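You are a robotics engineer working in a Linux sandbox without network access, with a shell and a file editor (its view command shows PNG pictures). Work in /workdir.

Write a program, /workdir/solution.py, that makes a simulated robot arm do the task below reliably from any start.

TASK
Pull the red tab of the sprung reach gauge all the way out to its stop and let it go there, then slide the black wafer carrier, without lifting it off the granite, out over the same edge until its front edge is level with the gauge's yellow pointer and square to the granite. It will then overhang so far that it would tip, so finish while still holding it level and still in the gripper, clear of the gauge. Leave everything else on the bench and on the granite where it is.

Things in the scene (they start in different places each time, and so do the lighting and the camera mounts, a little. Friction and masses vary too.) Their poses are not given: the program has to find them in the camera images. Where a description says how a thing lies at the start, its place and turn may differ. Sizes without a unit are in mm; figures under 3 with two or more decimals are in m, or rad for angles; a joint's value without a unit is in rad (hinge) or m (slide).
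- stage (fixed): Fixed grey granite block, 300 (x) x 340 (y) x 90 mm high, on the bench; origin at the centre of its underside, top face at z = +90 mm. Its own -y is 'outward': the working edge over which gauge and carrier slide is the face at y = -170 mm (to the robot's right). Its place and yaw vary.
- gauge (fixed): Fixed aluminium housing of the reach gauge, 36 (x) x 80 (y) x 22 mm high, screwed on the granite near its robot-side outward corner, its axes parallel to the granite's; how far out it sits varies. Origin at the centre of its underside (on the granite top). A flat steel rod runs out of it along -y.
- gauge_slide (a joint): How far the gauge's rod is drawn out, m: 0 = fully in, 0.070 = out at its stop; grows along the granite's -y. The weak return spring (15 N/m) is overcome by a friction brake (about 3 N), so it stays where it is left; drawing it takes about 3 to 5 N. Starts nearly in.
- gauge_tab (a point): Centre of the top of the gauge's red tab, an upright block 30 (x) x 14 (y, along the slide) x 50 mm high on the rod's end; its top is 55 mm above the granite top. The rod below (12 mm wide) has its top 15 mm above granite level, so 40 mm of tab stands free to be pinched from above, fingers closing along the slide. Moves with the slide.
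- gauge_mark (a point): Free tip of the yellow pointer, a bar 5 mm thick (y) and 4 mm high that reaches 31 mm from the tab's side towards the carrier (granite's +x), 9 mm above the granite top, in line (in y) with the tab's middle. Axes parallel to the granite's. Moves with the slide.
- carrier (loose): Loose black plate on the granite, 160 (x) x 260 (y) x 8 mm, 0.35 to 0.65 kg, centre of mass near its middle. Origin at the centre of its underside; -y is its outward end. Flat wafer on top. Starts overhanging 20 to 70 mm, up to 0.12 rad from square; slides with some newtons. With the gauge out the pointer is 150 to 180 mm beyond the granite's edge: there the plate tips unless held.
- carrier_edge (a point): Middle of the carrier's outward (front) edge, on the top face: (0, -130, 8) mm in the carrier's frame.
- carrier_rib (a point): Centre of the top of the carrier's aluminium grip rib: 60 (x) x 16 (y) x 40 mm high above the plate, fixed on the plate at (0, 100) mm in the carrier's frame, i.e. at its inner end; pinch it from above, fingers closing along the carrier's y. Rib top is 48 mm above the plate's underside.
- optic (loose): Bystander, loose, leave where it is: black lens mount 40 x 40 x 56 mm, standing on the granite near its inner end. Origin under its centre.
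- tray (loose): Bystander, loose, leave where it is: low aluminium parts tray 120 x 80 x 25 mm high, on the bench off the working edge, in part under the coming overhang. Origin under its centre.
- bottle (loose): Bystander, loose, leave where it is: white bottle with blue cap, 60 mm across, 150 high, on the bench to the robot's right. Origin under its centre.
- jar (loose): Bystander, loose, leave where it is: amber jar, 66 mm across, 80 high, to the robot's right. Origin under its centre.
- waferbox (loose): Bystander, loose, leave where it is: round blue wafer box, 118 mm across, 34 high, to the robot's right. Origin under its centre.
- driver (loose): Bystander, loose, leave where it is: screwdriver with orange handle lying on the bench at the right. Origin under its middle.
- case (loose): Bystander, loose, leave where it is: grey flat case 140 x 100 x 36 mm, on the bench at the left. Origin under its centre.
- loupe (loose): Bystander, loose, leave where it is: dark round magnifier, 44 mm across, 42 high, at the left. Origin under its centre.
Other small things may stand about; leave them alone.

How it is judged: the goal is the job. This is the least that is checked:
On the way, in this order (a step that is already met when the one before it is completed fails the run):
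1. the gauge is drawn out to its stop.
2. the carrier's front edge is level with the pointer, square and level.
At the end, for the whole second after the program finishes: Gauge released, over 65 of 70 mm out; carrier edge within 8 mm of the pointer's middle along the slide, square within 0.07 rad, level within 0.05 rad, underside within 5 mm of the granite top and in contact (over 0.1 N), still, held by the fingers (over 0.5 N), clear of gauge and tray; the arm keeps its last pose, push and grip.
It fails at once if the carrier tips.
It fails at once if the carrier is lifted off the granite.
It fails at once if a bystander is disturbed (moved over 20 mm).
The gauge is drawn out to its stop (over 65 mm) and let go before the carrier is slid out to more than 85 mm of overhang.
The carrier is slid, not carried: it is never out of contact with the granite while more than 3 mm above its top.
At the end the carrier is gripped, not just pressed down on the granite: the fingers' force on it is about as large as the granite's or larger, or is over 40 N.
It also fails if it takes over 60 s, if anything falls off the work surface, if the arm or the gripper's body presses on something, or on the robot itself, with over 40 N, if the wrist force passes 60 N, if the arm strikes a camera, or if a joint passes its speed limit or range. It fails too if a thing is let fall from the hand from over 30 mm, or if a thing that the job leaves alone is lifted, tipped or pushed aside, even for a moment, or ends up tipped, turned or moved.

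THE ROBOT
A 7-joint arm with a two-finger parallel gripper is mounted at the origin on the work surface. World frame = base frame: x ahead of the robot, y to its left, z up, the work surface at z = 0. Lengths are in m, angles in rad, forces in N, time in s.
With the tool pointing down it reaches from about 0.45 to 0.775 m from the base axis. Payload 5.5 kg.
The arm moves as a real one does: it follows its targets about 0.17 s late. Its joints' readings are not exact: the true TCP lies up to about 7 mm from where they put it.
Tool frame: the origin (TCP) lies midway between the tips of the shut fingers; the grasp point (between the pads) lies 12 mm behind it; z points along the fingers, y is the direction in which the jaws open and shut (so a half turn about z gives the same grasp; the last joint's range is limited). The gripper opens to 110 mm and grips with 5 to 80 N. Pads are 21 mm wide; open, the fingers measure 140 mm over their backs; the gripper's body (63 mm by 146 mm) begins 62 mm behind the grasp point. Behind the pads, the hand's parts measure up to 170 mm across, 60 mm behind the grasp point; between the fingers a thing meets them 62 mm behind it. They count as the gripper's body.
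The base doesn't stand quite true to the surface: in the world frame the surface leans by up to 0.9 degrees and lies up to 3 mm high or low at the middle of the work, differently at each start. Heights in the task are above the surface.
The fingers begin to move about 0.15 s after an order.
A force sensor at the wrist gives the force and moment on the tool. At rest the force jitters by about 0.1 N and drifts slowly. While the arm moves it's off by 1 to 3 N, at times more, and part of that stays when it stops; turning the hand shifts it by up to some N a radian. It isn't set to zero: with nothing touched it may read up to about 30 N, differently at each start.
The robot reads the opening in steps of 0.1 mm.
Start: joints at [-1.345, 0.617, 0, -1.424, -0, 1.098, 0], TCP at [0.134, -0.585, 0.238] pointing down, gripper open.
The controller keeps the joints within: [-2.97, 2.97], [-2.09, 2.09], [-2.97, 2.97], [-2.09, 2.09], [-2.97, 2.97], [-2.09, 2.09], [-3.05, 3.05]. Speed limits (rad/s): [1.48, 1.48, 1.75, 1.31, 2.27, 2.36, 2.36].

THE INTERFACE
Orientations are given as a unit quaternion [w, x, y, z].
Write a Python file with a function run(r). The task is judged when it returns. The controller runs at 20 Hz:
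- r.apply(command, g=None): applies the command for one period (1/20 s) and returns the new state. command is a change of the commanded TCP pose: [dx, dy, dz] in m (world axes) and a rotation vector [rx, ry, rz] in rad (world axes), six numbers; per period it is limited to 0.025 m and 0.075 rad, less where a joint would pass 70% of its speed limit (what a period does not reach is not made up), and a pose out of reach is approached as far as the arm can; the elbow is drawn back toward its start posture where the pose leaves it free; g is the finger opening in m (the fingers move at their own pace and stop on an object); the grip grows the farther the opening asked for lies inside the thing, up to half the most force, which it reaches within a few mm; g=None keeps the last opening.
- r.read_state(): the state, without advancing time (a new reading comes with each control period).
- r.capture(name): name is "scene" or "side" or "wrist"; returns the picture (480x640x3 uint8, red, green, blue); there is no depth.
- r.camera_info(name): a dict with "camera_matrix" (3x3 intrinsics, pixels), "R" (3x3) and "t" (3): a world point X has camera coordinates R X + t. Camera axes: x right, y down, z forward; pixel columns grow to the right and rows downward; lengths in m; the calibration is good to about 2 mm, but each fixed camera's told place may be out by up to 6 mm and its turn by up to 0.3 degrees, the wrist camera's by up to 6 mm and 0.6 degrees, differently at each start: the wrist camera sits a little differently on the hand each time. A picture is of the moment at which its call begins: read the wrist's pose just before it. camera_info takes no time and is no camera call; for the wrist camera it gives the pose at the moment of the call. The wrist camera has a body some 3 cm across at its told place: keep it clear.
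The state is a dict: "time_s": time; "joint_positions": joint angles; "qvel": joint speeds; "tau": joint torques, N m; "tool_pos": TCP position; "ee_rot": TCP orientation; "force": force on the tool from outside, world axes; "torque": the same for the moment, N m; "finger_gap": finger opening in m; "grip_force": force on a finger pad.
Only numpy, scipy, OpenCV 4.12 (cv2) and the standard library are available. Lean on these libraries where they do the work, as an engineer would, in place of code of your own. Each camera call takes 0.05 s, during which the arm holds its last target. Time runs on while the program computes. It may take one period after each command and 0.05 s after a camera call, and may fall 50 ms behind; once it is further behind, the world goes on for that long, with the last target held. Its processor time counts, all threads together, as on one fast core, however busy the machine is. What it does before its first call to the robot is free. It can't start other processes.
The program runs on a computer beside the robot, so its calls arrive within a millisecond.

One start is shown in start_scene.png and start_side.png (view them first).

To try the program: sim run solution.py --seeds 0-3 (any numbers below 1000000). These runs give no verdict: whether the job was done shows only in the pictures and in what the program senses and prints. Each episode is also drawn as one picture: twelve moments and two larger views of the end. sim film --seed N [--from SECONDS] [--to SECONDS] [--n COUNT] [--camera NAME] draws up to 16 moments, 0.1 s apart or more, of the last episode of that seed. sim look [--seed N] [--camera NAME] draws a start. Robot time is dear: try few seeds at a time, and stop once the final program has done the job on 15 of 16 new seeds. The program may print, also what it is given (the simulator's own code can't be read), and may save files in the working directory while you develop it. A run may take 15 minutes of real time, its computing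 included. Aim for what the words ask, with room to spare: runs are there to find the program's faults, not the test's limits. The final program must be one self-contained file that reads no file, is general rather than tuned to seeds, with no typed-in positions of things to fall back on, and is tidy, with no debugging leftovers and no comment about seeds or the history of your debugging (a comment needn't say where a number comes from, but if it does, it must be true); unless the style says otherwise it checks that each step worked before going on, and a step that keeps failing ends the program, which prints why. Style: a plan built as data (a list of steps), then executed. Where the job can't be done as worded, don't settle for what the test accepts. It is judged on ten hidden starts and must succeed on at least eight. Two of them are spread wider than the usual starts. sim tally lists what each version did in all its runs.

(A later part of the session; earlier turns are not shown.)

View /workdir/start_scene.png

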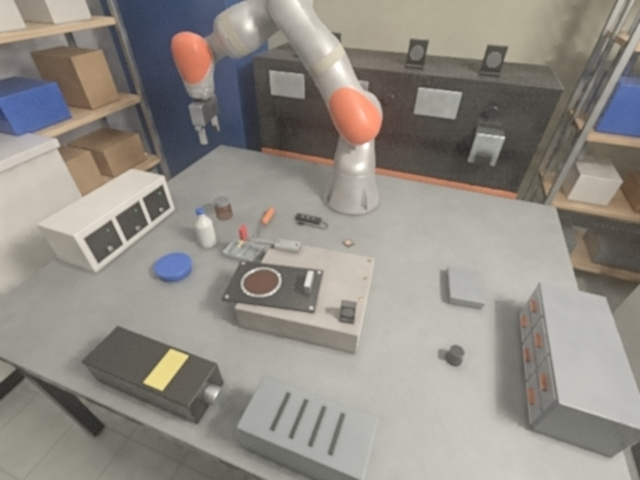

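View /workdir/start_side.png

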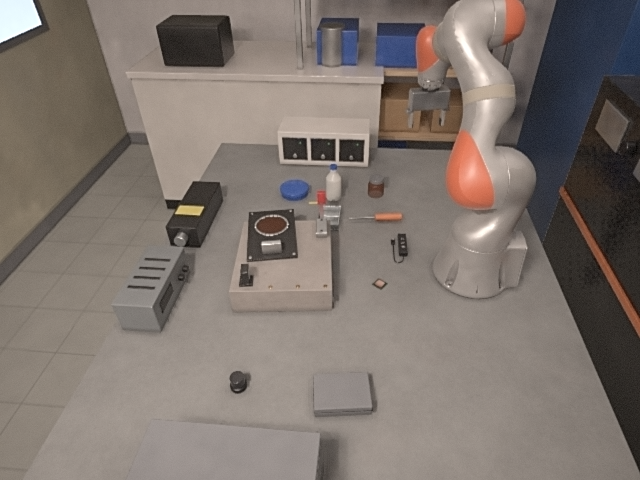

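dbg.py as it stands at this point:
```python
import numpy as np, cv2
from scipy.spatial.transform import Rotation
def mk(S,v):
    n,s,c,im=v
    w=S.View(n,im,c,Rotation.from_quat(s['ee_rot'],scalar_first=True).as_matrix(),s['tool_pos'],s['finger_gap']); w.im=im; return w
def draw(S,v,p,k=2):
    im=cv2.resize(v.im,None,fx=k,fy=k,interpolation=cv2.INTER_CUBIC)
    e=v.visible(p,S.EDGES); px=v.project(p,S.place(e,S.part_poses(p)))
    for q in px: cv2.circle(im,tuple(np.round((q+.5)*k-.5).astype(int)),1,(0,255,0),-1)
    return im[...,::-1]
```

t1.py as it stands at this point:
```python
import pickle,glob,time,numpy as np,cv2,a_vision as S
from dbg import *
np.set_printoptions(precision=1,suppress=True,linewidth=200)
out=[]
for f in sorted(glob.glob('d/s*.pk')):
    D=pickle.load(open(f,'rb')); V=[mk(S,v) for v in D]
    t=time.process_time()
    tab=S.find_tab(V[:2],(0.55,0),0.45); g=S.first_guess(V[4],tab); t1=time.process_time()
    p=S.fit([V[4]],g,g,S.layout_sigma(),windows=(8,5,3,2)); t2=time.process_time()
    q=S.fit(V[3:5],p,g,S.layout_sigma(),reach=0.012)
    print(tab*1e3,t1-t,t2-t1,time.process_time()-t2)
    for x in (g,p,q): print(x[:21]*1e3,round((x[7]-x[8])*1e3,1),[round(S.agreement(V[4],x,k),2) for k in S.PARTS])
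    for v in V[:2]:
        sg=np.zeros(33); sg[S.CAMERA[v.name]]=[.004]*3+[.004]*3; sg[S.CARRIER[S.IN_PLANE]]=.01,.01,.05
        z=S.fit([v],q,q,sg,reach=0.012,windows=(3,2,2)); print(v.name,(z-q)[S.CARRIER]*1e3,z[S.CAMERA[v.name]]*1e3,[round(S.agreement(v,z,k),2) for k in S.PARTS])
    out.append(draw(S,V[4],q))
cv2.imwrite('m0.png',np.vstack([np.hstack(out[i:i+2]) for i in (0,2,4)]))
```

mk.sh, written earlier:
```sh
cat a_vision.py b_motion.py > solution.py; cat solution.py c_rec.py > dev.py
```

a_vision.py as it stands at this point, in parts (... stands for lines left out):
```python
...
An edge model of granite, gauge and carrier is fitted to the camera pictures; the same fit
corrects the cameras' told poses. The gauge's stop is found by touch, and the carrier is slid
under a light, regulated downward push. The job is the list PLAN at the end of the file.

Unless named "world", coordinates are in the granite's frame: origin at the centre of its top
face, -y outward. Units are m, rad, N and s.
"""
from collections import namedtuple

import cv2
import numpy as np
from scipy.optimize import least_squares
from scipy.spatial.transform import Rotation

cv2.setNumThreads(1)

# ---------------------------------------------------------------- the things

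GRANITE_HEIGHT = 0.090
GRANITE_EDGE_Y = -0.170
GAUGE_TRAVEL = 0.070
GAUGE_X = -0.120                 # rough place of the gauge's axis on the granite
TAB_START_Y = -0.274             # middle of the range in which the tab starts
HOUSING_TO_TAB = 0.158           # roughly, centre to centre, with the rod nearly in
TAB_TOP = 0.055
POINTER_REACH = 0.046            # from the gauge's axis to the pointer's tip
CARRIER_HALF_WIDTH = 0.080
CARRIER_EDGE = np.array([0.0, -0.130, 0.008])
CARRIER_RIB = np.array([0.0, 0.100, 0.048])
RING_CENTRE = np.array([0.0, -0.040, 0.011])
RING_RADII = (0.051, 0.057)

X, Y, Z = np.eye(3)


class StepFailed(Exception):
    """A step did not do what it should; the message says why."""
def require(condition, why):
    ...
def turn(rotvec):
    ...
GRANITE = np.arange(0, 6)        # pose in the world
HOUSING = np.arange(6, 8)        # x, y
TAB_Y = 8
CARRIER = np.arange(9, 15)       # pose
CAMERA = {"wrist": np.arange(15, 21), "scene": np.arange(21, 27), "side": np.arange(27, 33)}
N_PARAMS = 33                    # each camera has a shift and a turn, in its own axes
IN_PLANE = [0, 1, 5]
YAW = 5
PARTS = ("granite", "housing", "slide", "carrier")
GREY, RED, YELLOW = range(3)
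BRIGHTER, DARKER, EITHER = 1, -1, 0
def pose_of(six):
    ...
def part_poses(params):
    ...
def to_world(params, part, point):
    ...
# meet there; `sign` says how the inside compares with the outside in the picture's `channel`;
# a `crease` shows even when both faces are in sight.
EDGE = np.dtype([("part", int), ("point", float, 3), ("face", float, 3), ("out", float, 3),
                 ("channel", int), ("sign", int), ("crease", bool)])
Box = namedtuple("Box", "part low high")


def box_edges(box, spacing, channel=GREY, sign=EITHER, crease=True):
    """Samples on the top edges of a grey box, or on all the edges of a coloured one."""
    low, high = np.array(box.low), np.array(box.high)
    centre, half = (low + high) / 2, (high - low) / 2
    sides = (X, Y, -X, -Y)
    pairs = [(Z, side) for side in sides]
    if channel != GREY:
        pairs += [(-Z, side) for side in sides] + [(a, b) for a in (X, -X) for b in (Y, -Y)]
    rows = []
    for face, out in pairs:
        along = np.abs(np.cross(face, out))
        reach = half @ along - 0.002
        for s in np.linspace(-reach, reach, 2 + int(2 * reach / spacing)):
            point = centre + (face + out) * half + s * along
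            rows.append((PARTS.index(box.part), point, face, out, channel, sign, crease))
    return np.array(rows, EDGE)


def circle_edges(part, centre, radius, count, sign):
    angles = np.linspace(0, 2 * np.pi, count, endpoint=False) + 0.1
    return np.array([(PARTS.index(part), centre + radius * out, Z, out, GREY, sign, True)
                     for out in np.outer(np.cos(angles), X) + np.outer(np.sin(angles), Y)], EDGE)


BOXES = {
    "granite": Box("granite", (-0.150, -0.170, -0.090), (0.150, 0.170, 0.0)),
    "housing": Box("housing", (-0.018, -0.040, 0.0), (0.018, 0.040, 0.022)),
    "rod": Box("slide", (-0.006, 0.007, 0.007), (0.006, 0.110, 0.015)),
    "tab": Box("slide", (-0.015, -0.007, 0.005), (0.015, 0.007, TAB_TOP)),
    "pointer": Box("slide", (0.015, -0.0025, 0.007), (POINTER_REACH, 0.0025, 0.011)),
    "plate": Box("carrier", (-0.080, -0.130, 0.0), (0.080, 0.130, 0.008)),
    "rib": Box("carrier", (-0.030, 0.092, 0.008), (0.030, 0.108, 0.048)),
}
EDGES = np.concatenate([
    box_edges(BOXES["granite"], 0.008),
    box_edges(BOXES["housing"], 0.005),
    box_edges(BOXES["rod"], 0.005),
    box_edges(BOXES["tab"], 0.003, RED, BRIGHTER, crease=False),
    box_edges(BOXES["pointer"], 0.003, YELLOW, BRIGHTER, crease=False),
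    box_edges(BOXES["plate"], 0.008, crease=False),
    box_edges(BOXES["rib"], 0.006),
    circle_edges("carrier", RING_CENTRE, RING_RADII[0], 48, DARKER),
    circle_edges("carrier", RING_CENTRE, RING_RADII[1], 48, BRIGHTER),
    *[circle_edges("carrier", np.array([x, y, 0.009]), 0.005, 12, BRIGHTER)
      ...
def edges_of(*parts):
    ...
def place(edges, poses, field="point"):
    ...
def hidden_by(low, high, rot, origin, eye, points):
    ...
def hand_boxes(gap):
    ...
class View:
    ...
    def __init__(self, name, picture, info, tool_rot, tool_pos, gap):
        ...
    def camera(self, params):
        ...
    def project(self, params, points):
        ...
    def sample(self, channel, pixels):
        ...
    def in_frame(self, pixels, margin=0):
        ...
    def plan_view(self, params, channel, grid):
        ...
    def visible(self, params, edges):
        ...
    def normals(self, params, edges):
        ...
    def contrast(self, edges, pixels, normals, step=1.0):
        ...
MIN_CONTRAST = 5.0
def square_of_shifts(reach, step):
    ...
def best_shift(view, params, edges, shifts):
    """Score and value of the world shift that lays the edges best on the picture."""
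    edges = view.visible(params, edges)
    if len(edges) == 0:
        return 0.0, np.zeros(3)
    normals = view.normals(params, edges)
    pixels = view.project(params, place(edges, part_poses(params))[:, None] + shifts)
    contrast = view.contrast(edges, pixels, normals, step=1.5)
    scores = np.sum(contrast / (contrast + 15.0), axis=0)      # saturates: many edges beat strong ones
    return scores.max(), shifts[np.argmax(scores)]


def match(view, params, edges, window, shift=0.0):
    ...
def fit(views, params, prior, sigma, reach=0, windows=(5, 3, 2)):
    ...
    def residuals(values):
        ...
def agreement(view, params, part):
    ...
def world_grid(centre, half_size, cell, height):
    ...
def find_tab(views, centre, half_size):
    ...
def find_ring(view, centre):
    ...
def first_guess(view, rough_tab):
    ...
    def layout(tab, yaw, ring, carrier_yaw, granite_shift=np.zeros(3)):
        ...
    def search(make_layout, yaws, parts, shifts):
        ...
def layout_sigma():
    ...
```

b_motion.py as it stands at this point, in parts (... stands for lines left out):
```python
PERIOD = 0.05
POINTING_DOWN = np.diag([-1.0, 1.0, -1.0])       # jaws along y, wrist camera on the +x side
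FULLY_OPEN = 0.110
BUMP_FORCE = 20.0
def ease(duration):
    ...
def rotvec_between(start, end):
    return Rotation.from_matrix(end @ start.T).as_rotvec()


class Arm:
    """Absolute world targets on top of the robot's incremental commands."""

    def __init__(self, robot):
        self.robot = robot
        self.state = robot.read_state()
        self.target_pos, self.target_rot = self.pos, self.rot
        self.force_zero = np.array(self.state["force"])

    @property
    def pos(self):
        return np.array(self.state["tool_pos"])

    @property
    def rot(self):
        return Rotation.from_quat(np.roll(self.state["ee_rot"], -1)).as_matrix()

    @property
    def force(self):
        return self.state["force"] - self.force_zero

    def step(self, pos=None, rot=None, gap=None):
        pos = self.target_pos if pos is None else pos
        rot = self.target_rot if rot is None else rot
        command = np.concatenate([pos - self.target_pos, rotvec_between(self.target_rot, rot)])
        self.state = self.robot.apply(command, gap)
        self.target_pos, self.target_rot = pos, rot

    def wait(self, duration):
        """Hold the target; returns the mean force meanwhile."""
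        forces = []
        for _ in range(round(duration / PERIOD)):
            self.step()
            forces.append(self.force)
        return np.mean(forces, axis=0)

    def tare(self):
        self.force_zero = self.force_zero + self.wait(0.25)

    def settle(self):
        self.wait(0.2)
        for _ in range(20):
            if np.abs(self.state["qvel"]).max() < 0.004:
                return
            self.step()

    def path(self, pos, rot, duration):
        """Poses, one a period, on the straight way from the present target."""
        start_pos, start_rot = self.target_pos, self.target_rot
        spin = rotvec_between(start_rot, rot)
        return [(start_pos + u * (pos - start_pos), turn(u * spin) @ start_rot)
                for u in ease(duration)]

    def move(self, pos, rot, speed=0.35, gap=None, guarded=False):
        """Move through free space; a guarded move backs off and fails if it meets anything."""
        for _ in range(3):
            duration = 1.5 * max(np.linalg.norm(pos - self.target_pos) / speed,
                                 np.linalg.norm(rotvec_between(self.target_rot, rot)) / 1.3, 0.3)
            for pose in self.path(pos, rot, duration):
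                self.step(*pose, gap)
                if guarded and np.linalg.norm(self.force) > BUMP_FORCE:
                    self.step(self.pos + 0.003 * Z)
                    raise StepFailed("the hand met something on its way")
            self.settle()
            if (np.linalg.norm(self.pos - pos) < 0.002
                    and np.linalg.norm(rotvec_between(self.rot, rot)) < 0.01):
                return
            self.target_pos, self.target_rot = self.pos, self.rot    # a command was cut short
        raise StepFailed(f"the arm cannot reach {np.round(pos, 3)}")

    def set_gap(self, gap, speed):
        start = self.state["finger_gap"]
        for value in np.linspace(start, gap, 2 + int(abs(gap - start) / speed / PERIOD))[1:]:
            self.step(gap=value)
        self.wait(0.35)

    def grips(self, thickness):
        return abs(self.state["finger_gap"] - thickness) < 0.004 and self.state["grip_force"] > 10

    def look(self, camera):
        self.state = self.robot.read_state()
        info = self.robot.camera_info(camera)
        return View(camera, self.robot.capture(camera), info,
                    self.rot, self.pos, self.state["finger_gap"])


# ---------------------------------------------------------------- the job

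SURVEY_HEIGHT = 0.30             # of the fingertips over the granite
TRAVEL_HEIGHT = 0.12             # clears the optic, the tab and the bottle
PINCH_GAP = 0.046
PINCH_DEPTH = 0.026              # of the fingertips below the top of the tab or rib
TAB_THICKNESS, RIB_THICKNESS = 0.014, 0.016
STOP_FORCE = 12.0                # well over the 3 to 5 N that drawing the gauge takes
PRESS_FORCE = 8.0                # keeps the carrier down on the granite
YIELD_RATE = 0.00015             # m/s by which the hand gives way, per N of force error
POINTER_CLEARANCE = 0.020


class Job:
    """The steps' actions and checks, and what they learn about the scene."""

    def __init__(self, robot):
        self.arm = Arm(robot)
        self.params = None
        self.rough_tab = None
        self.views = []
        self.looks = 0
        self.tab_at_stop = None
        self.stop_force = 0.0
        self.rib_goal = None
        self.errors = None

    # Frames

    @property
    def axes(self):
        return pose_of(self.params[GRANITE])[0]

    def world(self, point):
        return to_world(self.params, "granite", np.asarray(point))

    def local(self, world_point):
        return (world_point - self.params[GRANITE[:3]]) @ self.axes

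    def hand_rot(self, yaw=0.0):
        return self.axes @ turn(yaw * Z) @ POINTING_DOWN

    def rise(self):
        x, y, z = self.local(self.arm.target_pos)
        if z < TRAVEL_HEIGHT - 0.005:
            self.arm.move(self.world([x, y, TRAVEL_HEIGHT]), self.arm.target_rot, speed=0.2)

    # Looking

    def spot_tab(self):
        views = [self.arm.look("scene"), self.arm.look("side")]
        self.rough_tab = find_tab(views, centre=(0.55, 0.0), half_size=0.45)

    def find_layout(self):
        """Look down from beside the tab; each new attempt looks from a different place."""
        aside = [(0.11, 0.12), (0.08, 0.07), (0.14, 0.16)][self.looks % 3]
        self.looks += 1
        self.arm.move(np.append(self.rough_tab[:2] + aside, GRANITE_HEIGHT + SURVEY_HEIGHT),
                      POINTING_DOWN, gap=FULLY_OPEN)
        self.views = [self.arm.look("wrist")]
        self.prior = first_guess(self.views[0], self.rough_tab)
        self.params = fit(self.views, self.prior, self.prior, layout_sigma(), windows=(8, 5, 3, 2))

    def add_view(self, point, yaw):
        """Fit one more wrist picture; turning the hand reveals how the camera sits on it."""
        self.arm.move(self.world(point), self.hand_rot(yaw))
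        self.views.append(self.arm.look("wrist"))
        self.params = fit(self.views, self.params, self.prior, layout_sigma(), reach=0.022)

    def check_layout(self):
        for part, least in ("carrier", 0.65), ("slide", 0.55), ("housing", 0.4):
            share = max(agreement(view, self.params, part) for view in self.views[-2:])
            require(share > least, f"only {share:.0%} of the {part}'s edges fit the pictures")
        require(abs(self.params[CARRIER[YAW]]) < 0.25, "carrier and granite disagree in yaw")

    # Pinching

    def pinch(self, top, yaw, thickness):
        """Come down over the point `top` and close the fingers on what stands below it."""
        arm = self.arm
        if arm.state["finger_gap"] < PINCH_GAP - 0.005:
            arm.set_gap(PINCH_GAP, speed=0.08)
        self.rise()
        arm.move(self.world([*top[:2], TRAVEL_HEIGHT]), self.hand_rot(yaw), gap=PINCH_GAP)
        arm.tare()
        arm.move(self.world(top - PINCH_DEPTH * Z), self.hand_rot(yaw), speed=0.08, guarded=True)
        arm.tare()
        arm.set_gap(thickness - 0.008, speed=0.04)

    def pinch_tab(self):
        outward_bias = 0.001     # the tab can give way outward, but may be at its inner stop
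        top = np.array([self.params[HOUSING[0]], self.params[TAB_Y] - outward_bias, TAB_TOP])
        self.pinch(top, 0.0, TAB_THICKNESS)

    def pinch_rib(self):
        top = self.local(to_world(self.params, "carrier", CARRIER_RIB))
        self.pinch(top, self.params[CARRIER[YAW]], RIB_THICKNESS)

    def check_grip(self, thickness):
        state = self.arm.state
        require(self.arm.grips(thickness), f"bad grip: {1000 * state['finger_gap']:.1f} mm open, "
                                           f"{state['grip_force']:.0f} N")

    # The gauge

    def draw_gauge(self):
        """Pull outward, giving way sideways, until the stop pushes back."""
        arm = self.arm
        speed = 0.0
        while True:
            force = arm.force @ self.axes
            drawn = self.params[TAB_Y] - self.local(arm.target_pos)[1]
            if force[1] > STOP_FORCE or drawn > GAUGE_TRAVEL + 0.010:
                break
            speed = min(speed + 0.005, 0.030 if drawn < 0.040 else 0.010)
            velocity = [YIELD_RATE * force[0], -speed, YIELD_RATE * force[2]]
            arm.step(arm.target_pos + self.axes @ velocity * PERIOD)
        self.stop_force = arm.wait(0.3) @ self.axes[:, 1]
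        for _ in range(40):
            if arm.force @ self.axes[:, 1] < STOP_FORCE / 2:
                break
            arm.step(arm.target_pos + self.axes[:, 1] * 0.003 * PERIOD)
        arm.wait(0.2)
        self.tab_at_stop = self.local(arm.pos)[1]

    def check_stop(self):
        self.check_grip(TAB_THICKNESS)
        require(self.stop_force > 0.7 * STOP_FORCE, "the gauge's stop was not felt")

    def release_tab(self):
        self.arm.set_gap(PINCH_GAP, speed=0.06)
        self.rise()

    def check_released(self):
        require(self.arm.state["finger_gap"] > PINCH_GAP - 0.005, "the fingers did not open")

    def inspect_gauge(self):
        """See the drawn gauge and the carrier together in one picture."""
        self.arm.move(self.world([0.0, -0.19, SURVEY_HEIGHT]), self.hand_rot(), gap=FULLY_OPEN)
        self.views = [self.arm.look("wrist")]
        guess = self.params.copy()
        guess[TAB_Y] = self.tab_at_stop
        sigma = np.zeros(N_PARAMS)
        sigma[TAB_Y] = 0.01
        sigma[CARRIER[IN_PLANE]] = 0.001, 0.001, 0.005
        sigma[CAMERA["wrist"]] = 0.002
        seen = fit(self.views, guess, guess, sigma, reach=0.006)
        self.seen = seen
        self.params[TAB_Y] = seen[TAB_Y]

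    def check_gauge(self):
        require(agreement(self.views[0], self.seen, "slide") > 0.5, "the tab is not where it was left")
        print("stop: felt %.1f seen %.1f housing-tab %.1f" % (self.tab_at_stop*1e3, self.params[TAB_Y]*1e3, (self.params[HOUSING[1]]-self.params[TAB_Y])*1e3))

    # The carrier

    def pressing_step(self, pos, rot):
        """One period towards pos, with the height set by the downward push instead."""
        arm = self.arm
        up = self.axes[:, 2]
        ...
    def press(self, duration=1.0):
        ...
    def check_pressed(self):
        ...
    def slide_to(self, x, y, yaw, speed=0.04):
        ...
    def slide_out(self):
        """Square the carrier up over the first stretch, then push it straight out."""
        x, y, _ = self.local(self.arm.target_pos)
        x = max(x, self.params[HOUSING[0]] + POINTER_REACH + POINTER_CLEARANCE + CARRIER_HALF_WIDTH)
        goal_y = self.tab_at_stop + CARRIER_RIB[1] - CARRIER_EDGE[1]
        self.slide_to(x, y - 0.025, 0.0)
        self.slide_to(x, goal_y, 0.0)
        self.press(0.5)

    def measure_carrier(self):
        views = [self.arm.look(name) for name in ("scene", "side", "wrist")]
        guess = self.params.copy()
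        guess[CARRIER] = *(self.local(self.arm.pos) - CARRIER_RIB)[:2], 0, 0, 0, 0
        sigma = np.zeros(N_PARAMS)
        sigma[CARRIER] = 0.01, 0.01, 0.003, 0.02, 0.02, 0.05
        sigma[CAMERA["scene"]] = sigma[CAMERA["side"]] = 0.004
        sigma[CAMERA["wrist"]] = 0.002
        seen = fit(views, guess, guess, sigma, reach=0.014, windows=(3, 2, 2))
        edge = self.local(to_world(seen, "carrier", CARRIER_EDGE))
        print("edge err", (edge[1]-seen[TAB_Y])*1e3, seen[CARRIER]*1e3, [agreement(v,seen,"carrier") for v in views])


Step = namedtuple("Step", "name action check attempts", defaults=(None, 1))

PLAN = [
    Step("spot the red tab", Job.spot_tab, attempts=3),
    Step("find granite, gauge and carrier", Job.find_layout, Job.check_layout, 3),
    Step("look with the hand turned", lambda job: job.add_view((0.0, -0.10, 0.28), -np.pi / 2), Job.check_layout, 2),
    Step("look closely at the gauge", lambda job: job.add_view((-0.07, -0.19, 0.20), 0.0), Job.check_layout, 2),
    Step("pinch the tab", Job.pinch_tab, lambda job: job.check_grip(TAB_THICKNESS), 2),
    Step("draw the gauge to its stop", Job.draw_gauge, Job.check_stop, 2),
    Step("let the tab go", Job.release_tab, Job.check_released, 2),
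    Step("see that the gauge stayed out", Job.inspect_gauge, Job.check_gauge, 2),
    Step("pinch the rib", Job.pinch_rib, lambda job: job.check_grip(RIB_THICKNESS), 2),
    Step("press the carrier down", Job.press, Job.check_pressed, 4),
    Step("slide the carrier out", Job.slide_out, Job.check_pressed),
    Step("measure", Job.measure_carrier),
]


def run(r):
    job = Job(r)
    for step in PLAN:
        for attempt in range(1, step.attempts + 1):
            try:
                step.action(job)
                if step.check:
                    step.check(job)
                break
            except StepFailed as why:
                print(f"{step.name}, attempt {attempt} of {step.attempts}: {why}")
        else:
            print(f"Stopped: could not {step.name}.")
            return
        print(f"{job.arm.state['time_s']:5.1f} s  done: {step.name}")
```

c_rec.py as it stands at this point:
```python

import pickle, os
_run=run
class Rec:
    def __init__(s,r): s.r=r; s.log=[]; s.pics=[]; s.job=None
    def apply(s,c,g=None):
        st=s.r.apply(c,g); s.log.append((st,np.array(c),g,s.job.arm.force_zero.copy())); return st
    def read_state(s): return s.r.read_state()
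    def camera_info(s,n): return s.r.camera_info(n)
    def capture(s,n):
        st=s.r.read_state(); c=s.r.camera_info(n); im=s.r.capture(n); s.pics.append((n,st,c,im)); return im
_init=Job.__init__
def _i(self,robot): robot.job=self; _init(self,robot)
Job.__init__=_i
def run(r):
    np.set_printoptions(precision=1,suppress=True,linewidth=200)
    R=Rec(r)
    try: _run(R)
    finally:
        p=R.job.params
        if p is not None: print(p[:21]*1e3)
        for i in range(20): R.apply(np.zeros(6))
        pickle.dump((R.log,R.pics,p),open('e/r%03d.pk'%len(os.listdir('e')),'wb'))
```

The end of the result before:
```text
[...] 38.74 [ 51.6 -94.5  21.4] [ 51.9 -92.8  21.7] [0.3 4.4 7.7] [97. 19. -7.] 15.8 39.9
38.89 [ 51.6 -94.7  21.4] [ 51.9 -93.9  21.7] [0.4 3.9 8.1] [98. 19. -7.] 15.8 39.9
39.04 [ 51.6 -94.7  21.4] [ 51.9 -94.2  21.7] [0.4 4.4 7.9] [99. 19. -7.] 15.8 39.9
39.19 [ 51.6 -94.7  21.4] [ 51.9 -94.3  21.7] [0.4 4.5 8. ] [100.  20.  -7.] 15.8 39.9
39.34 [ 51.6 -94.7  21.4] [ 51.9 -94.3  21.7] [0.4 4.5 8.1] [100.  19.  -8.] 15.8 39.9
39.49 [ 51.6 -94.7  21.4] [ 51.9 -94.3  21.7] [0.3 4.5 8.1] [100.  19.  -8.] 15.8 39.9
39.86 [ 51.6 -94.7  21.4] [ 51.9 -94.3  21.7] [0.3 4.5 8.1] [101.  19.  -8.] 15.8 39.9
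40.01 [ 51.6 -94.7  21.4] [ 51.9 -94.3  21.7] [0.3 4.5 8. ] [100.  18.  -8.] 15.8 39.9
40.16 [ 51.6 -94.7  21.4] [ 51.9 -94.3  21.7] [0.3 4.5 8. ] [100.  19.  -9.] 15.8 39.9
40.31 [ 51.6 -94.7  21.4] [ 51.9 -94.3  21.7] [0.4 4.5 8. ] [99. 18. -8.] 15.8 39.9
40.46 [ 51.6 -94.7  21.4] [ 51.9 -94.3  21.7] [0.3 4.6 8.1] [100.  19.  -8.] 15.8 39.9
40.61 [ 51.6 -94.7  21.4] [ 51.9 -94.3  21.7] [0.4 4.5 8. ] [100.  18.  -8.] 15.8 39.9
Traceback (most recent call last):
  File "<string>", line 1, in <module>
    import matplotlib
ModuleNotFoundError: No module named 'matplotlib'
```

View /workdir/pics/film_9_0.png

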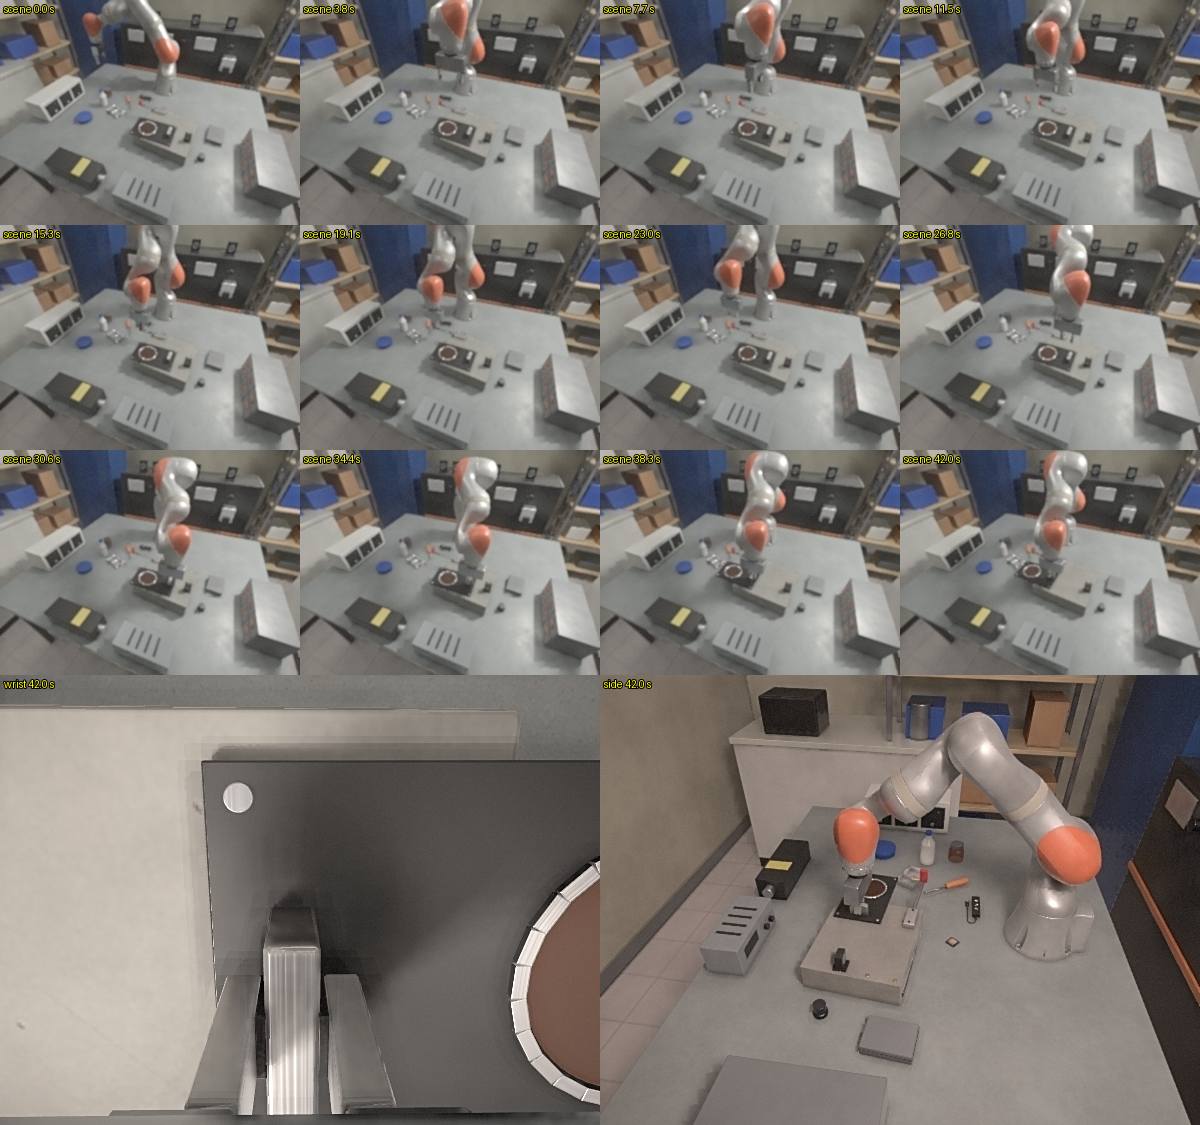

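```bash
cd /workdir; cat > t2.py <<'E'
import pickle,glob,numpy as np,cv2,solution as S,sys
from scipy.optimize import least_squares
from dbg import *
np.set_printoptions(precision=2,suppress=True,linewidth=200)
E0=S.EDGES.copy()
def proj(v,p,P,k):
    R,t=v.camera(p); c=P@R.T+t; u=c[:,:2]/c[:,2:]; r2=(u**2).sum(1,keepdims=True)
    return u*(1+k[0]*r2+k[1]*r2**2)*v.matrix[0,0]*(1+k[2])+v.matrix[:2,2]+k[3:5]*1000
def deform(e,d):
    e=e.copy();P=e['point']; car=e['part']==3
    rr=np.hypot(P[:,0],P[:,1]+.04); ring=car&(abs(P[:,2]-S.RING_CENTRE[2])<1e-6)
    inn=ring&(e['sign']==-1); out=ring&(e['sign']==1); bolt=car&(e['sign']==1)&~ring
    P[ring,2]+=d[0];P[ring,1]+=d[1];P[inn]+=d[2]*e['out'][inn];P[out]+=d[3]*e['out'][out]
    P[bolt,2]+=d[4];P[bolt]+=d[5]*e['out'][bolt];P[bolt,0]+=d[6]*np.sign(P[bolt,0]);P[bolt,1]+=d[7]*np.sign(P[bolt,1])
    for i,m in enumerate([e['part']==0,(e['part']==1)&(e['sign']==0),(e['part']==2)&(e['channel']==0),e['channel']==1,e['channel']==2,car&(e['sign']==0)&(P[:,2]<.02),car&(P[:,2]>.03)]):
        P[m]+=d[8+i]*e['out'][m]
    return e
for f in sorted(glob.glob('e/r*.pk'))[:int(sys.argv[1])]:
    log,pics,p0=pickle.load(open(f,'rb')); V=[mk(S,v) for v in pics]; W=V[2:5]
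    g=S.first_guess(W[0],S.find_tab(V[:2],(.55,0),.45)); p=S.fit(W[:1],g,g,S.layout_sigma(),windows=(8,5,3,2))
    for n in (2,3): p=S.fit(W[:n],p,g,S.layout_sigma(),reach=.022)
    print(p[:21]*1e3)
    M=[S.match(v,p,v.visible(p,S.EDGES),3) for v in W]; sg=S.layout_sigma(); fr=sg>0;n=fr.sum()
    for ks,ds in (([1e-9]*5,1e-9),([.1,1e-9,1e-9,1e-9,1e-9],1e-9),([.1,1e-9,.02,.005,.005],1e-9),([1e-9]*5,.002),([.1,1e-9,.02,.005,.005],.002)):
        sc=np.r_[sg[fr],ks,[ds]*15]
        def res(x,raw=False):
            x=x*sc;q=g.copy();q[fr]+=x[:n];po=S.part_poses(q)
            m=np.concatenate([((proj(v,q,S.place(deform(e,x[n+5:]),po),x[n:n+5])-px)*nn).sum(1) for v,(e,px,nn) in zip(W,M)])
            if raw: return m,q
            return np.r_[np.sign(m)*np.sqrt(np.log1p((m/.5)**2)),x/sc]
        r=least_squares(res,np.r_[(p-g)[fr]/sg[fr],np.zeros(20)],max_nfev=30); m,q=res(r.x,True);x=r.x*sc
        print('cost %.0f med %.2f'%(r.cost,np.median(abs(m))),q[2:6]*1e3,q[15:21]*1e3,x[n:n+5]*1e3,x[n+5:]*1e3)
E
python3 t2.py 2
```

```text
[ 566.46  192.38   95.76    6.75  -24.5   -69.45 -120.08 -103.52 -264.89   59.7   -71.15    0.      0.      0.     81.13    3.35    6.7    -0.7     5.35   -7.55   -1.47]
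cost 626 med 0.48 [ 95.76   6.41 -23.51 -67.39] [ 3.37  6.89 -0.89  5.68 -7.68 -0.83] [-0. -0.  0.  0.  0.] [ 0.  0.  0.  0.  0. -0.  0.  0.  0. -0. -0. -0. -0.  0. -0.]
cost 622 med 0.46 [ 97.19   8.26 -21.34 -64.58] [ 3.57  7.42 -0.7   7.65 -8.51  1.19] [-11.67  -0.     0.    -0.    -0.  ] [-0. -0.  0.  0.  0. -0. -0.  0. -0. -0. -0. -0. -0.  0. -0.]
cost 583 med 0.41 [ 92.33  17.2  -27.56 -75.06] [  1.56   6.82  -3.52  19.65 -11.77  -3.51] [-23.21   0.     1.88   4.38   8.35] [ 0.  0. -0.  0.  0.  0. -0.  0. -0. -0. -0. -0. -0.  0. -0.]
cost 359 med 0.26 [ 93.02   9.37  -8.43 -75.64] [ 3.99  5.88 -4.59  0.9  -7.92 -6.37] [ 0. -0.  0.  0. -0.] [ 0.5   0.17  0.08  0.28  1.15 -0.13 -0.18 -0.08 -1.33 -1.28 -0.28 -0.98 -0.23  0.15 -0.72]
cost 356 med 0.26 [ 94.22   9.29  -7.03 -72.81] [ 3.86  6.36 -4.14 -0.88 -8.61 -3.6 ] [-2.69  0.   -0.91  0.2  -1.81] [ 0.51  0.14  0.12  0.32  1.13 -0.14 -0.12 -0.03 -1.32 -1.3  -0.3  -1.   -0.23  0.21 -0.69]
[ 497.56  254.46   91.25    3.34  -28.62  341.96 -120.43 -117.47 -279.67   42.06  -74.19    0.      0.      0.    -48.87   -3.08    1.52    1.44   -4.47   -1.1    -9.87]
cost 651 med 0.52 [ 91.29   2.49 -34.1  342.36] [-3.23  0.86  1.71 -5.98 -1.02 -8.83] [-0.  0. -0. -0.  0.] [ 0.  0.  0.  0. -0. -0. -0.  0. -0. -0. -0. -0.  0.  0. -0.]
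cost 644 med 0.48 [ 92.09   4.14 -30.04 338.46] [ -1.93   1.34   0.93  -4.2   -3.11 -11.82] [-18.04  -0.     0.    -0.    -0.  ] [-0.  0.  0.  0. -0. -0. -0.  0. -0. -0. -0. -0. -0.  0.  0.]
cost 617 med 0.48 [ 92.57  12.69 -23.89 347.04] [ -5.42  -0.04  -0.45   8.2  -10.01  -0.67] [-19.49   0.    -7.59   5.73   8.37] [ 0.  0.  0.  0. -0. -0. -0.  0. -0. -0. -0. -0.  0.  0. -0.]
cost 361 med 0.27 [ 91.96   2.55   3.65 339.26] [-4.02  2.85 -0.32 -2.44  1.54 -8.26] [ 0.  0.  0. -0. -0.] [ 0.02  0.3   0.27  0.34  1.03 -0.12 -0.11 -0.01 -1.64 -1.3  -0.33 -0.74 -0.09 -0.12 -0.8 ]
cost 360 med 0.27 [ 92.46   3.73   2.72 341.21] [-4.69  2.33 -0.84 -2.87  0.62 -5.98] [-0.21 -0.   -3.26  0.87  0.35] [-0.11  0.29  0.32  0.39  0.89 -0.12 -0.04  0.06 -1.52 -1.27 -0.32 -0.72 -0.09 -0.08 -0.8 ]
```

```bash
cd /workdir; python3 - <<'E'
s=open('a_vision.py').read()
def rep(a,b):
    global s
    assert s.count(a)==1,a
    s=s.replace(a,b)
rep("def box_edges(box, spacing, channel","def box_edges(box, spacing, bevel, channel")
rep("point = centre + (face + out) * half + s * along","point = centre + (face + out) * half - bevel * out + s * along")
rep('["granite"], 0.008)','["granite"], 0.008, 0.0015)')
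rep('["housing"], 0.005)','["housing"], 0.005, 0.0013)')
rep('["rod"], 0.005)','["rod"], 0.005, 0.0003)')
rep('["tab"], 0.003,','["tab"], 0.003, 0.0008,')
rep('["pointer"], 0.003,','["pointer"], 0.003, 0.0,')
rep('["plate"], 0.008,','["plate"], 0.008, 0.0,')
rep('["rib"], 0.006)','["rib"], 0.006, 0.0008)')
rep('np.array([x, y, 0.009])','np.array([x, y, 0.010])')
rep('RING_RADII = (0.051, 0.057)','RING_RADII = (0.0512, 0.0573)')
rep('''GAUGE_TRAVEL = 0.070
''','')
rep('GRANITE_EDGE_Y = -0.170\n','')
rep('''with the rod nearly in
''','''with the rod nearly in
HOUSING_TO_TAB_AT_STOP = 0.222
''')
rep('''    scores = np.sum(contrast / (contrast + 15.0), axis=0)      # saturates: many edges beat strong ones
''','''    scores = np.sum(contrast / (contrast + 15.0), axis=0)    # many edges beat a few strong ones
''')
open('a_vision.py','w').write(s)

s=open('b_motion.py').read()
rep('''POINTER_CLEARANCE = 0.020
''','''POINTER_CLEARANCE = 0.020
NEAREST_WRIST = 0.45             # from the base axis, with the hand down at the work
WRIST_TO_TIPS = 0.28
''')
rep('''        self.params = None
        self.rough_tab = None
        self.views = []
        self.looks = 0
        self.tab_at_stop = None
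        self.stop_force = 0.0
        self.rib_goal = None
        self.errors = None
''','''        self.rough_tab = None
        self.looks = 0
        self.views = []
        self.prior = None        # the first guess at the layout
        self.params = None       # the layout as now believed
        self.seen = None         # the latest fit made only to check on a step
        self.tab_at_stop = None
        self.stop_force = 0.0
''')
rep('''    def hand_rot(self, yaw=0.0):
        return self.axes @ turn(yaw * Z) @ POINTING_DOWN
''','''    def hand_rot(self, yaw=0.0, lean=0.0):
        return self.axes @ turn(yaw * Z) @ turn(lean * Y) @ POINTING_DOWN
''')
rep('("housing", 0.4)','("housing", 0.55)')
rep("def pinch(self, top, yaw, thickness)","def pinch(self, top, rot, thickness)")
rep("TRAVEL_HEIGHT]), self.hand_rot(yaw), gap","TRAVEL_HEIGHT]), rot, gap")
rep("PINCH_DEPTH * Z), self.hand_rot(yaw), speed","PINCH_DEPTH * Z), rot, speed")
rep('''        self.pinch(top, 0.0, TAB_THICKNESS)
''','''        # Near the base the hand leans about the closing axis, to keep the elbow within range.
        nearest = min(np.linalg.norm(self.world([top[0], y, 0.0])[:2]) for y in (top[1], self.stop_y))
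        lean = np.clip((NEAREST_WRIST - nearest) / WRIST_TO_TIPS, 0.0, 0.35)
        self.pinch(top, self.hand_rot(lean=lean), TAB_THICKNESS)
''')
rep("self.pinch(top, self.params[CARRIER[YAW]], RIB","self.pinch(top, self.hand_rot(self.params[CARRIER[YAW]]), RIB")
rep('''    def draw_gauge(self):''','''    @property
    def stop_y(self):
        """Where the pictures say the tab will be at its stop."""
        return self.params[HOUSING[1]] - HOUSING_TO_TAB_AT_STOP

    def draw_gauge(self):''')
rep('''            drawn = self.params[TAB_Y] - self.local(arm.target_pos)[1]
            if force[1] > STOP_FORCE or drawn > GAUGE_TRAVEL + 0.010:
                break
            speed = min(speed + 0.005, 0.030 if drawn < 0.040 else 0.010)
''','''            to_go = self.local(arm.target_pos)[1] - self.stop_y
            if force[1] > STOP_FORCE or to_go < -0.015:
                break
            speed = min(speed + 0.005, np.clip(1.5 * to_go, 0.003, 0.030))
''')
rep("self.stop_force = arm.wait(0.3)","self.stop_force = arm.wait(0.2)")
rep('''        require(self.stop_force > 0.7 * STOP_FORCE, "the gauge's stop was not felt")
''','''        require(self.stop_force > 0.7 * STOP_FORCE, "the gauge's stop was not felt")
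        short = self.tab_at_stop - self.stop_y
        require(short < 0.008, f"the gauge stuck {1000 * short:.0f} mm short of its stop")
''')
a=s.index("        seen = fit(self.views, guess, guess, sigma, reach=0.006)");b=s.index("    # The carrier")
s=s[:a]+'''        self.seen = fit(self.views, guess, guess, sigma, reach=0.006, windows=(8, 5, 3, 2))
        self.params[TAB_Y] = self.seen[TAB_Y]

    def check_gauge(self):
        require(agreement(self.views[0], self.seen, "slide") > 0.55,
                "the tab is not where it was left")
        short = self.params[TAB_Y] - self.stop_y
        require(short < 0.003, f"the gauge stands {1000 * short:.1f} mm short of its stop")

'''+s[b:]
a=s.index("    def measure_carrier")
s=s[:a]+'''    def measure_carrier(self):
        """Fit the held carrier against granite and gauge in all three cameras."""
        self.views = [self.arm.look(name) for name in ("scene", "side", "wrist")]
        guess = self.params.copy()
        guess[CARRIER] = *(self.local(self.arm.pos) - CARRIER_RIB)[:2], 0, 0, 0, 0
        sigma = np.zeros(N_PARAMS)
        sigma[CARRIER] = 0.01, 0.01, 0.003, 0.02, 0.02, 0.05
        sigma[CAMERA["scene"]] = sigma[CAMERA["side"]] = 0.004
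        sigma[CAMERA["wrist"]] = 0.002
        self.seen = fit(self.views, guess, guess, sigma, reach=0.014, windows=(4, 3, 2))
        shares = [agreement(view, self.seen, "carrier") for view in self.views]
        require(np.median(shares) > 0.6, "the held carrier does not fit the pictures")

    def carrier_errors(self):
        """As last measured: the edge's distance short of the pointer, the yaw and the tilt."""
        edge = self.local(to_world(self.seen, "carrier", CARRIER_EDGE))
        tilt_x, tilt_y, yaw = self.seen[CARRIER[3:]]
        return edge[1] - self.seen[TAB_Y], yaw, np.hypot(tilt_x, tilt_y)

    def trim_carrier(self):
        self.measure_carrier()
        short, yaw, _ = self.carrier_errors()
        if abs(short) > 0.002 or abs(yaw) > 0.015:
            x, y, _ = self.local(self.arm.target_pos)
            hand_yaw = rotvec_between(self.hand_rot(), self.arm.target_rot) @ self.axes[:, 2]
            self.slide_to(x, y - np.clip(short, -0.01, 0.01), hand_yaw - np.clip(yaw, -0.05, 0.05))
            self.press(0.6)
            self.measure_carrier()

    def check_carrier(self):
        short, yaw, tilt = self.carrier_errors()
        report = (f"edge {1000 * short:+.1f} mm from the pointer, {yaw:+.3f} rad from square, "
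                  f"{tilt:.3f} rad from level")
        require(abs(short) < 0.004 and abs(yaw) < 0.03 and tilt < 0.035, report)
        self.check_grip(RIB_THICKNESS)
        self.check_pressed()
        print(f"Carrier held: {report}.")


# ---------------------------------------------------------------- the plan

# A step that fails is tried again, from the step named `retry_from` if there is one.
Step = namedtuple("Step", "name action check attempts retry_from", defaults=(None, 1, None))

PLAN = [
    Step("spot the red tab", Job.spot_tab, attempts=3),
    Step("find granite, gauge and carrier", Job.find_layout, Job.check_layout, 3),
    Step("look with the hand turned", partial(Job.add_view, point=(0.0, -0.10, 0.28), yaw=-np.pi / 2),
         Job.check_layout, 2, "find granite, gauge and carrier"),
    Step("look closely at the gauge", partial(Job.add_view, point=(-0.07, -0.19, 0.20), yaw=0.0),
         Job.check_layout, 2, "find granite, gauge and carrier"),
    Step("pinch the tab", Job.pinch_tab, partial(Job.check_grip, thickness=TAB_THICKNESS), 2),
    Step("draw the gauge to its stop", Job.draw_gauge, Job.check_stop, 2),
    Step("let the tab go", Job.release_tab, Job.check_released, 2),
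    Step("see that the gauge stayed out", Job.inspect_gauge, Job.check_gauge, 2, "pinch the tab"),
    Step("pinch the rib", Job.pinch_rib, partial(Job.check_grip, thickness=RIB_THICKNESS), 2),
    Step("press the carrier down", Job.press, Job.check_pressed, 4),
    Step("slide the carrier out", Job.slide_out, Job.check_pressed, 2, "press the carrier down"),
    Step("bring the edge level with the pointer", Job.trim_carrier, Job.check_carrier, 3),
]


def run(r):
    job = Job(r)
    names = [step.name for step in PLAN]
    failures = Counter()
    index = 0
    while index < len(PLAN):
        step = PLAN[index]
        try:
            step.action(job)
            if step.check:
                step.check(job)
        except StepFailed as why:
            failures[step.name] += 1
            print(f"Failed to {step.name} ({failures[step.name]} of {step.attempts}): {why}.")
            if failures[step.name] == step.attempts:
                print("Stopping; the arm keeps its pose and grip.")
                return
            index = names.index(step.retry_from or step.name)
        else:
            print(f"{job.arm.state['time_s']:4.1f} s  done: {step.name}")
            index += 1
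'''
rep('''        self.slide_to(x, y - 0.025, 0.0)
''','''        self.slide_to(x, max(y - 0.025, goal_y), 0.0)
''')
open('b_motion.py','w').write(s)
s=open('a_vision.py').read()
rep("from collections import namedtuple\n","from collections import Counter, namedtuple\nfrom functools import partial\n")
open('a_vision.py','w').write(s)
s=open('c_rec.py').read()
rep("if p is not None: print(p[:21]*1e3)","""j=R.job
        if j.seen is not None:
            print(p[:21]*1e3); print('felt-seen %.1f seen-stop %.1f'%((j.tab_at_stop-p[8])*1e3,(p[8]-j.stop_y)*1e3),j.seen[CARRIER]*1e3,'F',j.arm.force@j.axes,'maxq4 %.2f'%max(abs(l[0]['joint_positions'][3]) for l in R.log))""")
open('c_rec.py','w').write(s)
E
sh mk.sh; python3 t2.py 2 | grep -v cost; python3 t1.py | grep -A3 '120\.\]' | cut -c1-200 | awk 'NR%5==4 || NR%5==3'
```

```bash
cd /workdir; sim run dev.py --seeds 2-5 | grep -v 'done: [slfpd][pieor][^i]'
```

```text
[ 567.75  190.86   93.05   11.46   -6.47  -75.25 -119.76 -102.77 -262.82   58.92  -69.68    0.      0.      0.     84.05    3.6     6.22   -5.02    1.29   -7.2    -5.57]
[ 499.86  253.7    92.62    1.25    3.22  339.07 -120.56 -117.15 -277.75   40.16  -72.45    0.      0.      0.    -42.11   -4.03    2.64    0.69   -2.13    1.48   -8.63]
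[ 495.6  256.2   91.8    2.6    5.3  347.  -120.7 -117.6 -278.1   39.8  -72.6    0.     0.     0.   -39.7    0.     0.3   -1.    -2.6   -1.5   -0.5] 160.5 [1.0, 1.0, 0.93, 0.99]
[ 498.1  258.5   91.9    7.8    5.2  333.3 -121.1 -117.4 -278.1   39.9  -72.5    0.     0.     0.   -38.6   -0.     0.3   -1.    -2.5    2.5  -11.5] 160.7 [0.96, 1.0, 0.93, 0.99]
[ 562.8  187.9   96.2    9.1   -7.4  -71.1 -120.1 -102.7 -262.5   58.7  -69.7    0.     0.     0.    84.1    0.     1.1   -3.3    1.8   -4.7   -1.5] 159.8 [0.82, 0.95, 0.89, 0.98]
[ 564.4  188.9   96.2   13.1   -8.4  -83.5 -120.7 -102.3 -262.7   58.6  -69.2    0.     0.     0.    85.2    0.     1.1   -3.3    2.2   -0.8  -11.8] 160.5 [0.85, 0.95, 0.93, 0.98]
[ 559.7   91.8   93.4    7.7  -13.3  178.4 -120.2 -117.9 -280.9   42.   -91.1    0.     0.     0.   -17.1    0.     0.6   -1.8    4.6   -3.1   -1. ] 163.0 [0.79, 0.96, 0.92, 0.99]
[ 559.8   91.4   93.    10.4  -14.1  169.6 -120.7 -117.2 -281.    42.3  -90.3    0.     0.     0.   -16.4    0.1    0.6   -1.6    4.9   -1.2   -8. ] 163.8 [0.71, 0.91, 0.96, 0.98]
[ 634.2   89.6   92.4    8.7   -7.6  -52.5 -119.8 -108.3 -263.5   53.1  -81.1    0.     0.     0.   -11.3    0.1    0.4   -1.3    2.8   -3.4   -1. ] 155.1 [0.85, 1.0, 0.97, 0.97]
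[ 633.4   94.    92.2   19.8  -11.6  -52.8 -120.5 -108.3 -264.2   53.2  -81.6    0.     0.     0.   -13.9    0.     0.4   -1.2    4.3    7.3   -1.3] 155.9 [0.83, 1.0, 0.93, 0.97]
[ 561.7  271.5   91.2    7.6   -4.8   41.7 -120.5 -118.7 -269.8   59.4  -77.5    0.     0.     0.   -18.2    0.     0.2   -0.6    1.7   -3.2   -1. ] 151.1 [0.95, 1.0, 0.84, 0.96]
[ 562.3  275.    91.9   17.6   -5.8   38.  -121.1 -118.7 -270.2   59.2  -77.3    0.     0.     0.   -16.1   -0.     0.3   -1.     1.9    4.5   -0.5] 151.5 [0.93, 1.0, 0.87, 0.97]
[ 606.7  217.1   90.4    1.2    2.1  -42.8 -119.9 -117.3 -283.2   51.2  -63.5    0.     0.     0.   -16.8    0.     0.1   -0.2   -0.9   -0.5   -0.2] 166.0 [0.92, 0.97, 0.93, 1.0]
[ 609.   217.6   90.4    4.4    2.1  -57.8 -119.9 -117.3 -283.5   51.1  -63.2    0.     0.     0.   -14.1   -0.     0.1   -0.2   -0.9    2.9  -12.2] 166.2 [0.85, 0.97, 0.9, 0.99]
```

```text
seed 2: ran (42.61 s, 0.46 s of it while the program computed)
  peaks (forces smoothed over 0.04 s; joint_speed as a share of its limit): {'wrist_N': 16.75, 'joint_speed': 0.57}
  printed:
    40.0 s  done: slide the carrier out
    Carrier held: edge -0.6 mm from the pointer, -0.007 rad from square, 0.012 rad from level.
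    40.3 s  done: bring the edge level with the pointer
    [ 639.1   94.5   91.2    8.7   -8.2  -45.2 -120.2 -108.8 -328.9   52.9  -82.4    0.     0.     0.   -17.5    2.     6.5   -0.1    4.     2.5    1.7]
    felt-seen -1.2 seen-stop 1.9 [  54.9 -199.4   -0.5   12.4    1.5   -6.9] F [0.2 3.  7.9] maxq4 1.73
seed 3: ran (40.93 s, 0.53 s of it while the program computed)
  peaks (forces smoothed over 0.04 s; joint_speed as a share of its limit): {'wrist_N': 16.48, 'joint_speed': 0.58}
  printed:
    38.3 s  done: slide the carrier out
    Carrier held: edge +0.1 mm from the pointer, -0.002 rad from square, 0.014 rad from level.
    38.6 s  done: bring the edge level with the pointer
    [ 562.2   90.8   92.1    7.5  -20.5  173.6 -120.  -117.  -337.2   42.3  -89.9    0.     0.     0.   -15.3    0.6    1.9   -2.5    0.1   -1.9   -3.1]
    felt-seen -0.2 seen-stop 1.8 [  43.2 -207.1    0.2   -9.1   10.4   -2. ] F [0.3 3.8 7.7] maxq4 1.73
seed 4: ran (42.33 s, 0.43 s of it while the program computed)
  peaks (forces smoothed over 0.04 s; joint_speed as a share of its limit): {'wrist_N': 17.9, 'joint_speed': 0.63}
  printed:
    39.7 s  done: slide the carrier out
    Carrier held: edge -0.2 mm from the pointer, +0.001 rad from square, 0.007 rad from level.
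    40.0 s  done: bring the edge level with the pointer
    [ 607.4  217.5   90.2    0.8    0.8  -46.5 -120.6 -117.  -337.3   50.7  -63.1    0.     0.     0.   -16.7   -0.4    0.5    0.1    1.     1.3   -3.7]
    felt-seen -0.3 seen-stop 1.6 [  53.4 -207.5   -2.     5.4   -3.6    1.2] F [0.1 4.9 8.2] maxq4 1.89
seed 5: ran (42.78 s, 0.48 s of it while the program computed)
  peaks (forces smoothed over 0.04 s; joint_speed as a share of its limit): {'wrist_N': 17.47, 'joint_speed': 0.6}
  printed:
    40.1 s  done: slide the carrier out
    Carrier held: edge -0.9 mm from the pointer, -0.005 rad from square, 0.003 rad from level.
    40.5 s  done: bring the edge level with the pointer
    [ 557.7  275.8   91.8   12.7   -7.7   42.7 -119.9 -118.4 -338.7   59.9  -77.3    0.     0.     0.   -16.3    2.4   -2.6   -2.1    2.4    0.4    1.9]
    felt-seen -1.1 seen-stop 1.8 [  61.8 -209.6   -1.1   -1.5   -2.6   -4.6] F [-0.2  3.3  8.2] maxq4 1.98
seed 2 drawn, picture: /workdir/pics/film_13_2.png
seed 3 drawn, picture: /workdir/pics/film_13_3.png
seed 4 drawn, picture: /workdir/pics/film_13_4.png
seed 5 drawn, picture: /workdir/pics/film_13_5.png
4 run
```

```bash
cd /workdir; sed -i 's/AT_STOP = 0.222/AT_STOP = 0.220/' a_vision.py; sh mk.sh; cat > t3.py <<'E'
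import pickle,glob,sys,numpy as np,cv2,solution as S
from dbg import *
T=[]
for f in sorted(glob.glob('e/r*.pk'))[int(sys.argv[1]):int(sys.argv[2])]:
    log,pics,p=pickle.load(open(f,'rb')); row=[]
    for v in pics[-3:-1]:
        v=mk(S,v); x,y=np.meshgrid(np.arange(-.18,.18,.0008),np.arange(-.05,.25,.0008)+p[8])
        A,o=S.pose_of(p[:6]); px=v.project(p,np.dstack([x,y,0*x+.009])@A.T+o)
        im=cv2.remap(v.im,px.astype(np.float32),None,cv2.INTER_CUBIC); im[::25,::4]=(0,255,0); row.append(im[:,::-1])
    T.append(np.hstack(row))
cv2.imwrite('m0.png',np.vstack([np.hstack(T[i:i+2]) for i in range(0,len(T),2)])[...,::-1])
E
python3 t3.py 2 6
```

View /workdir/m0.png

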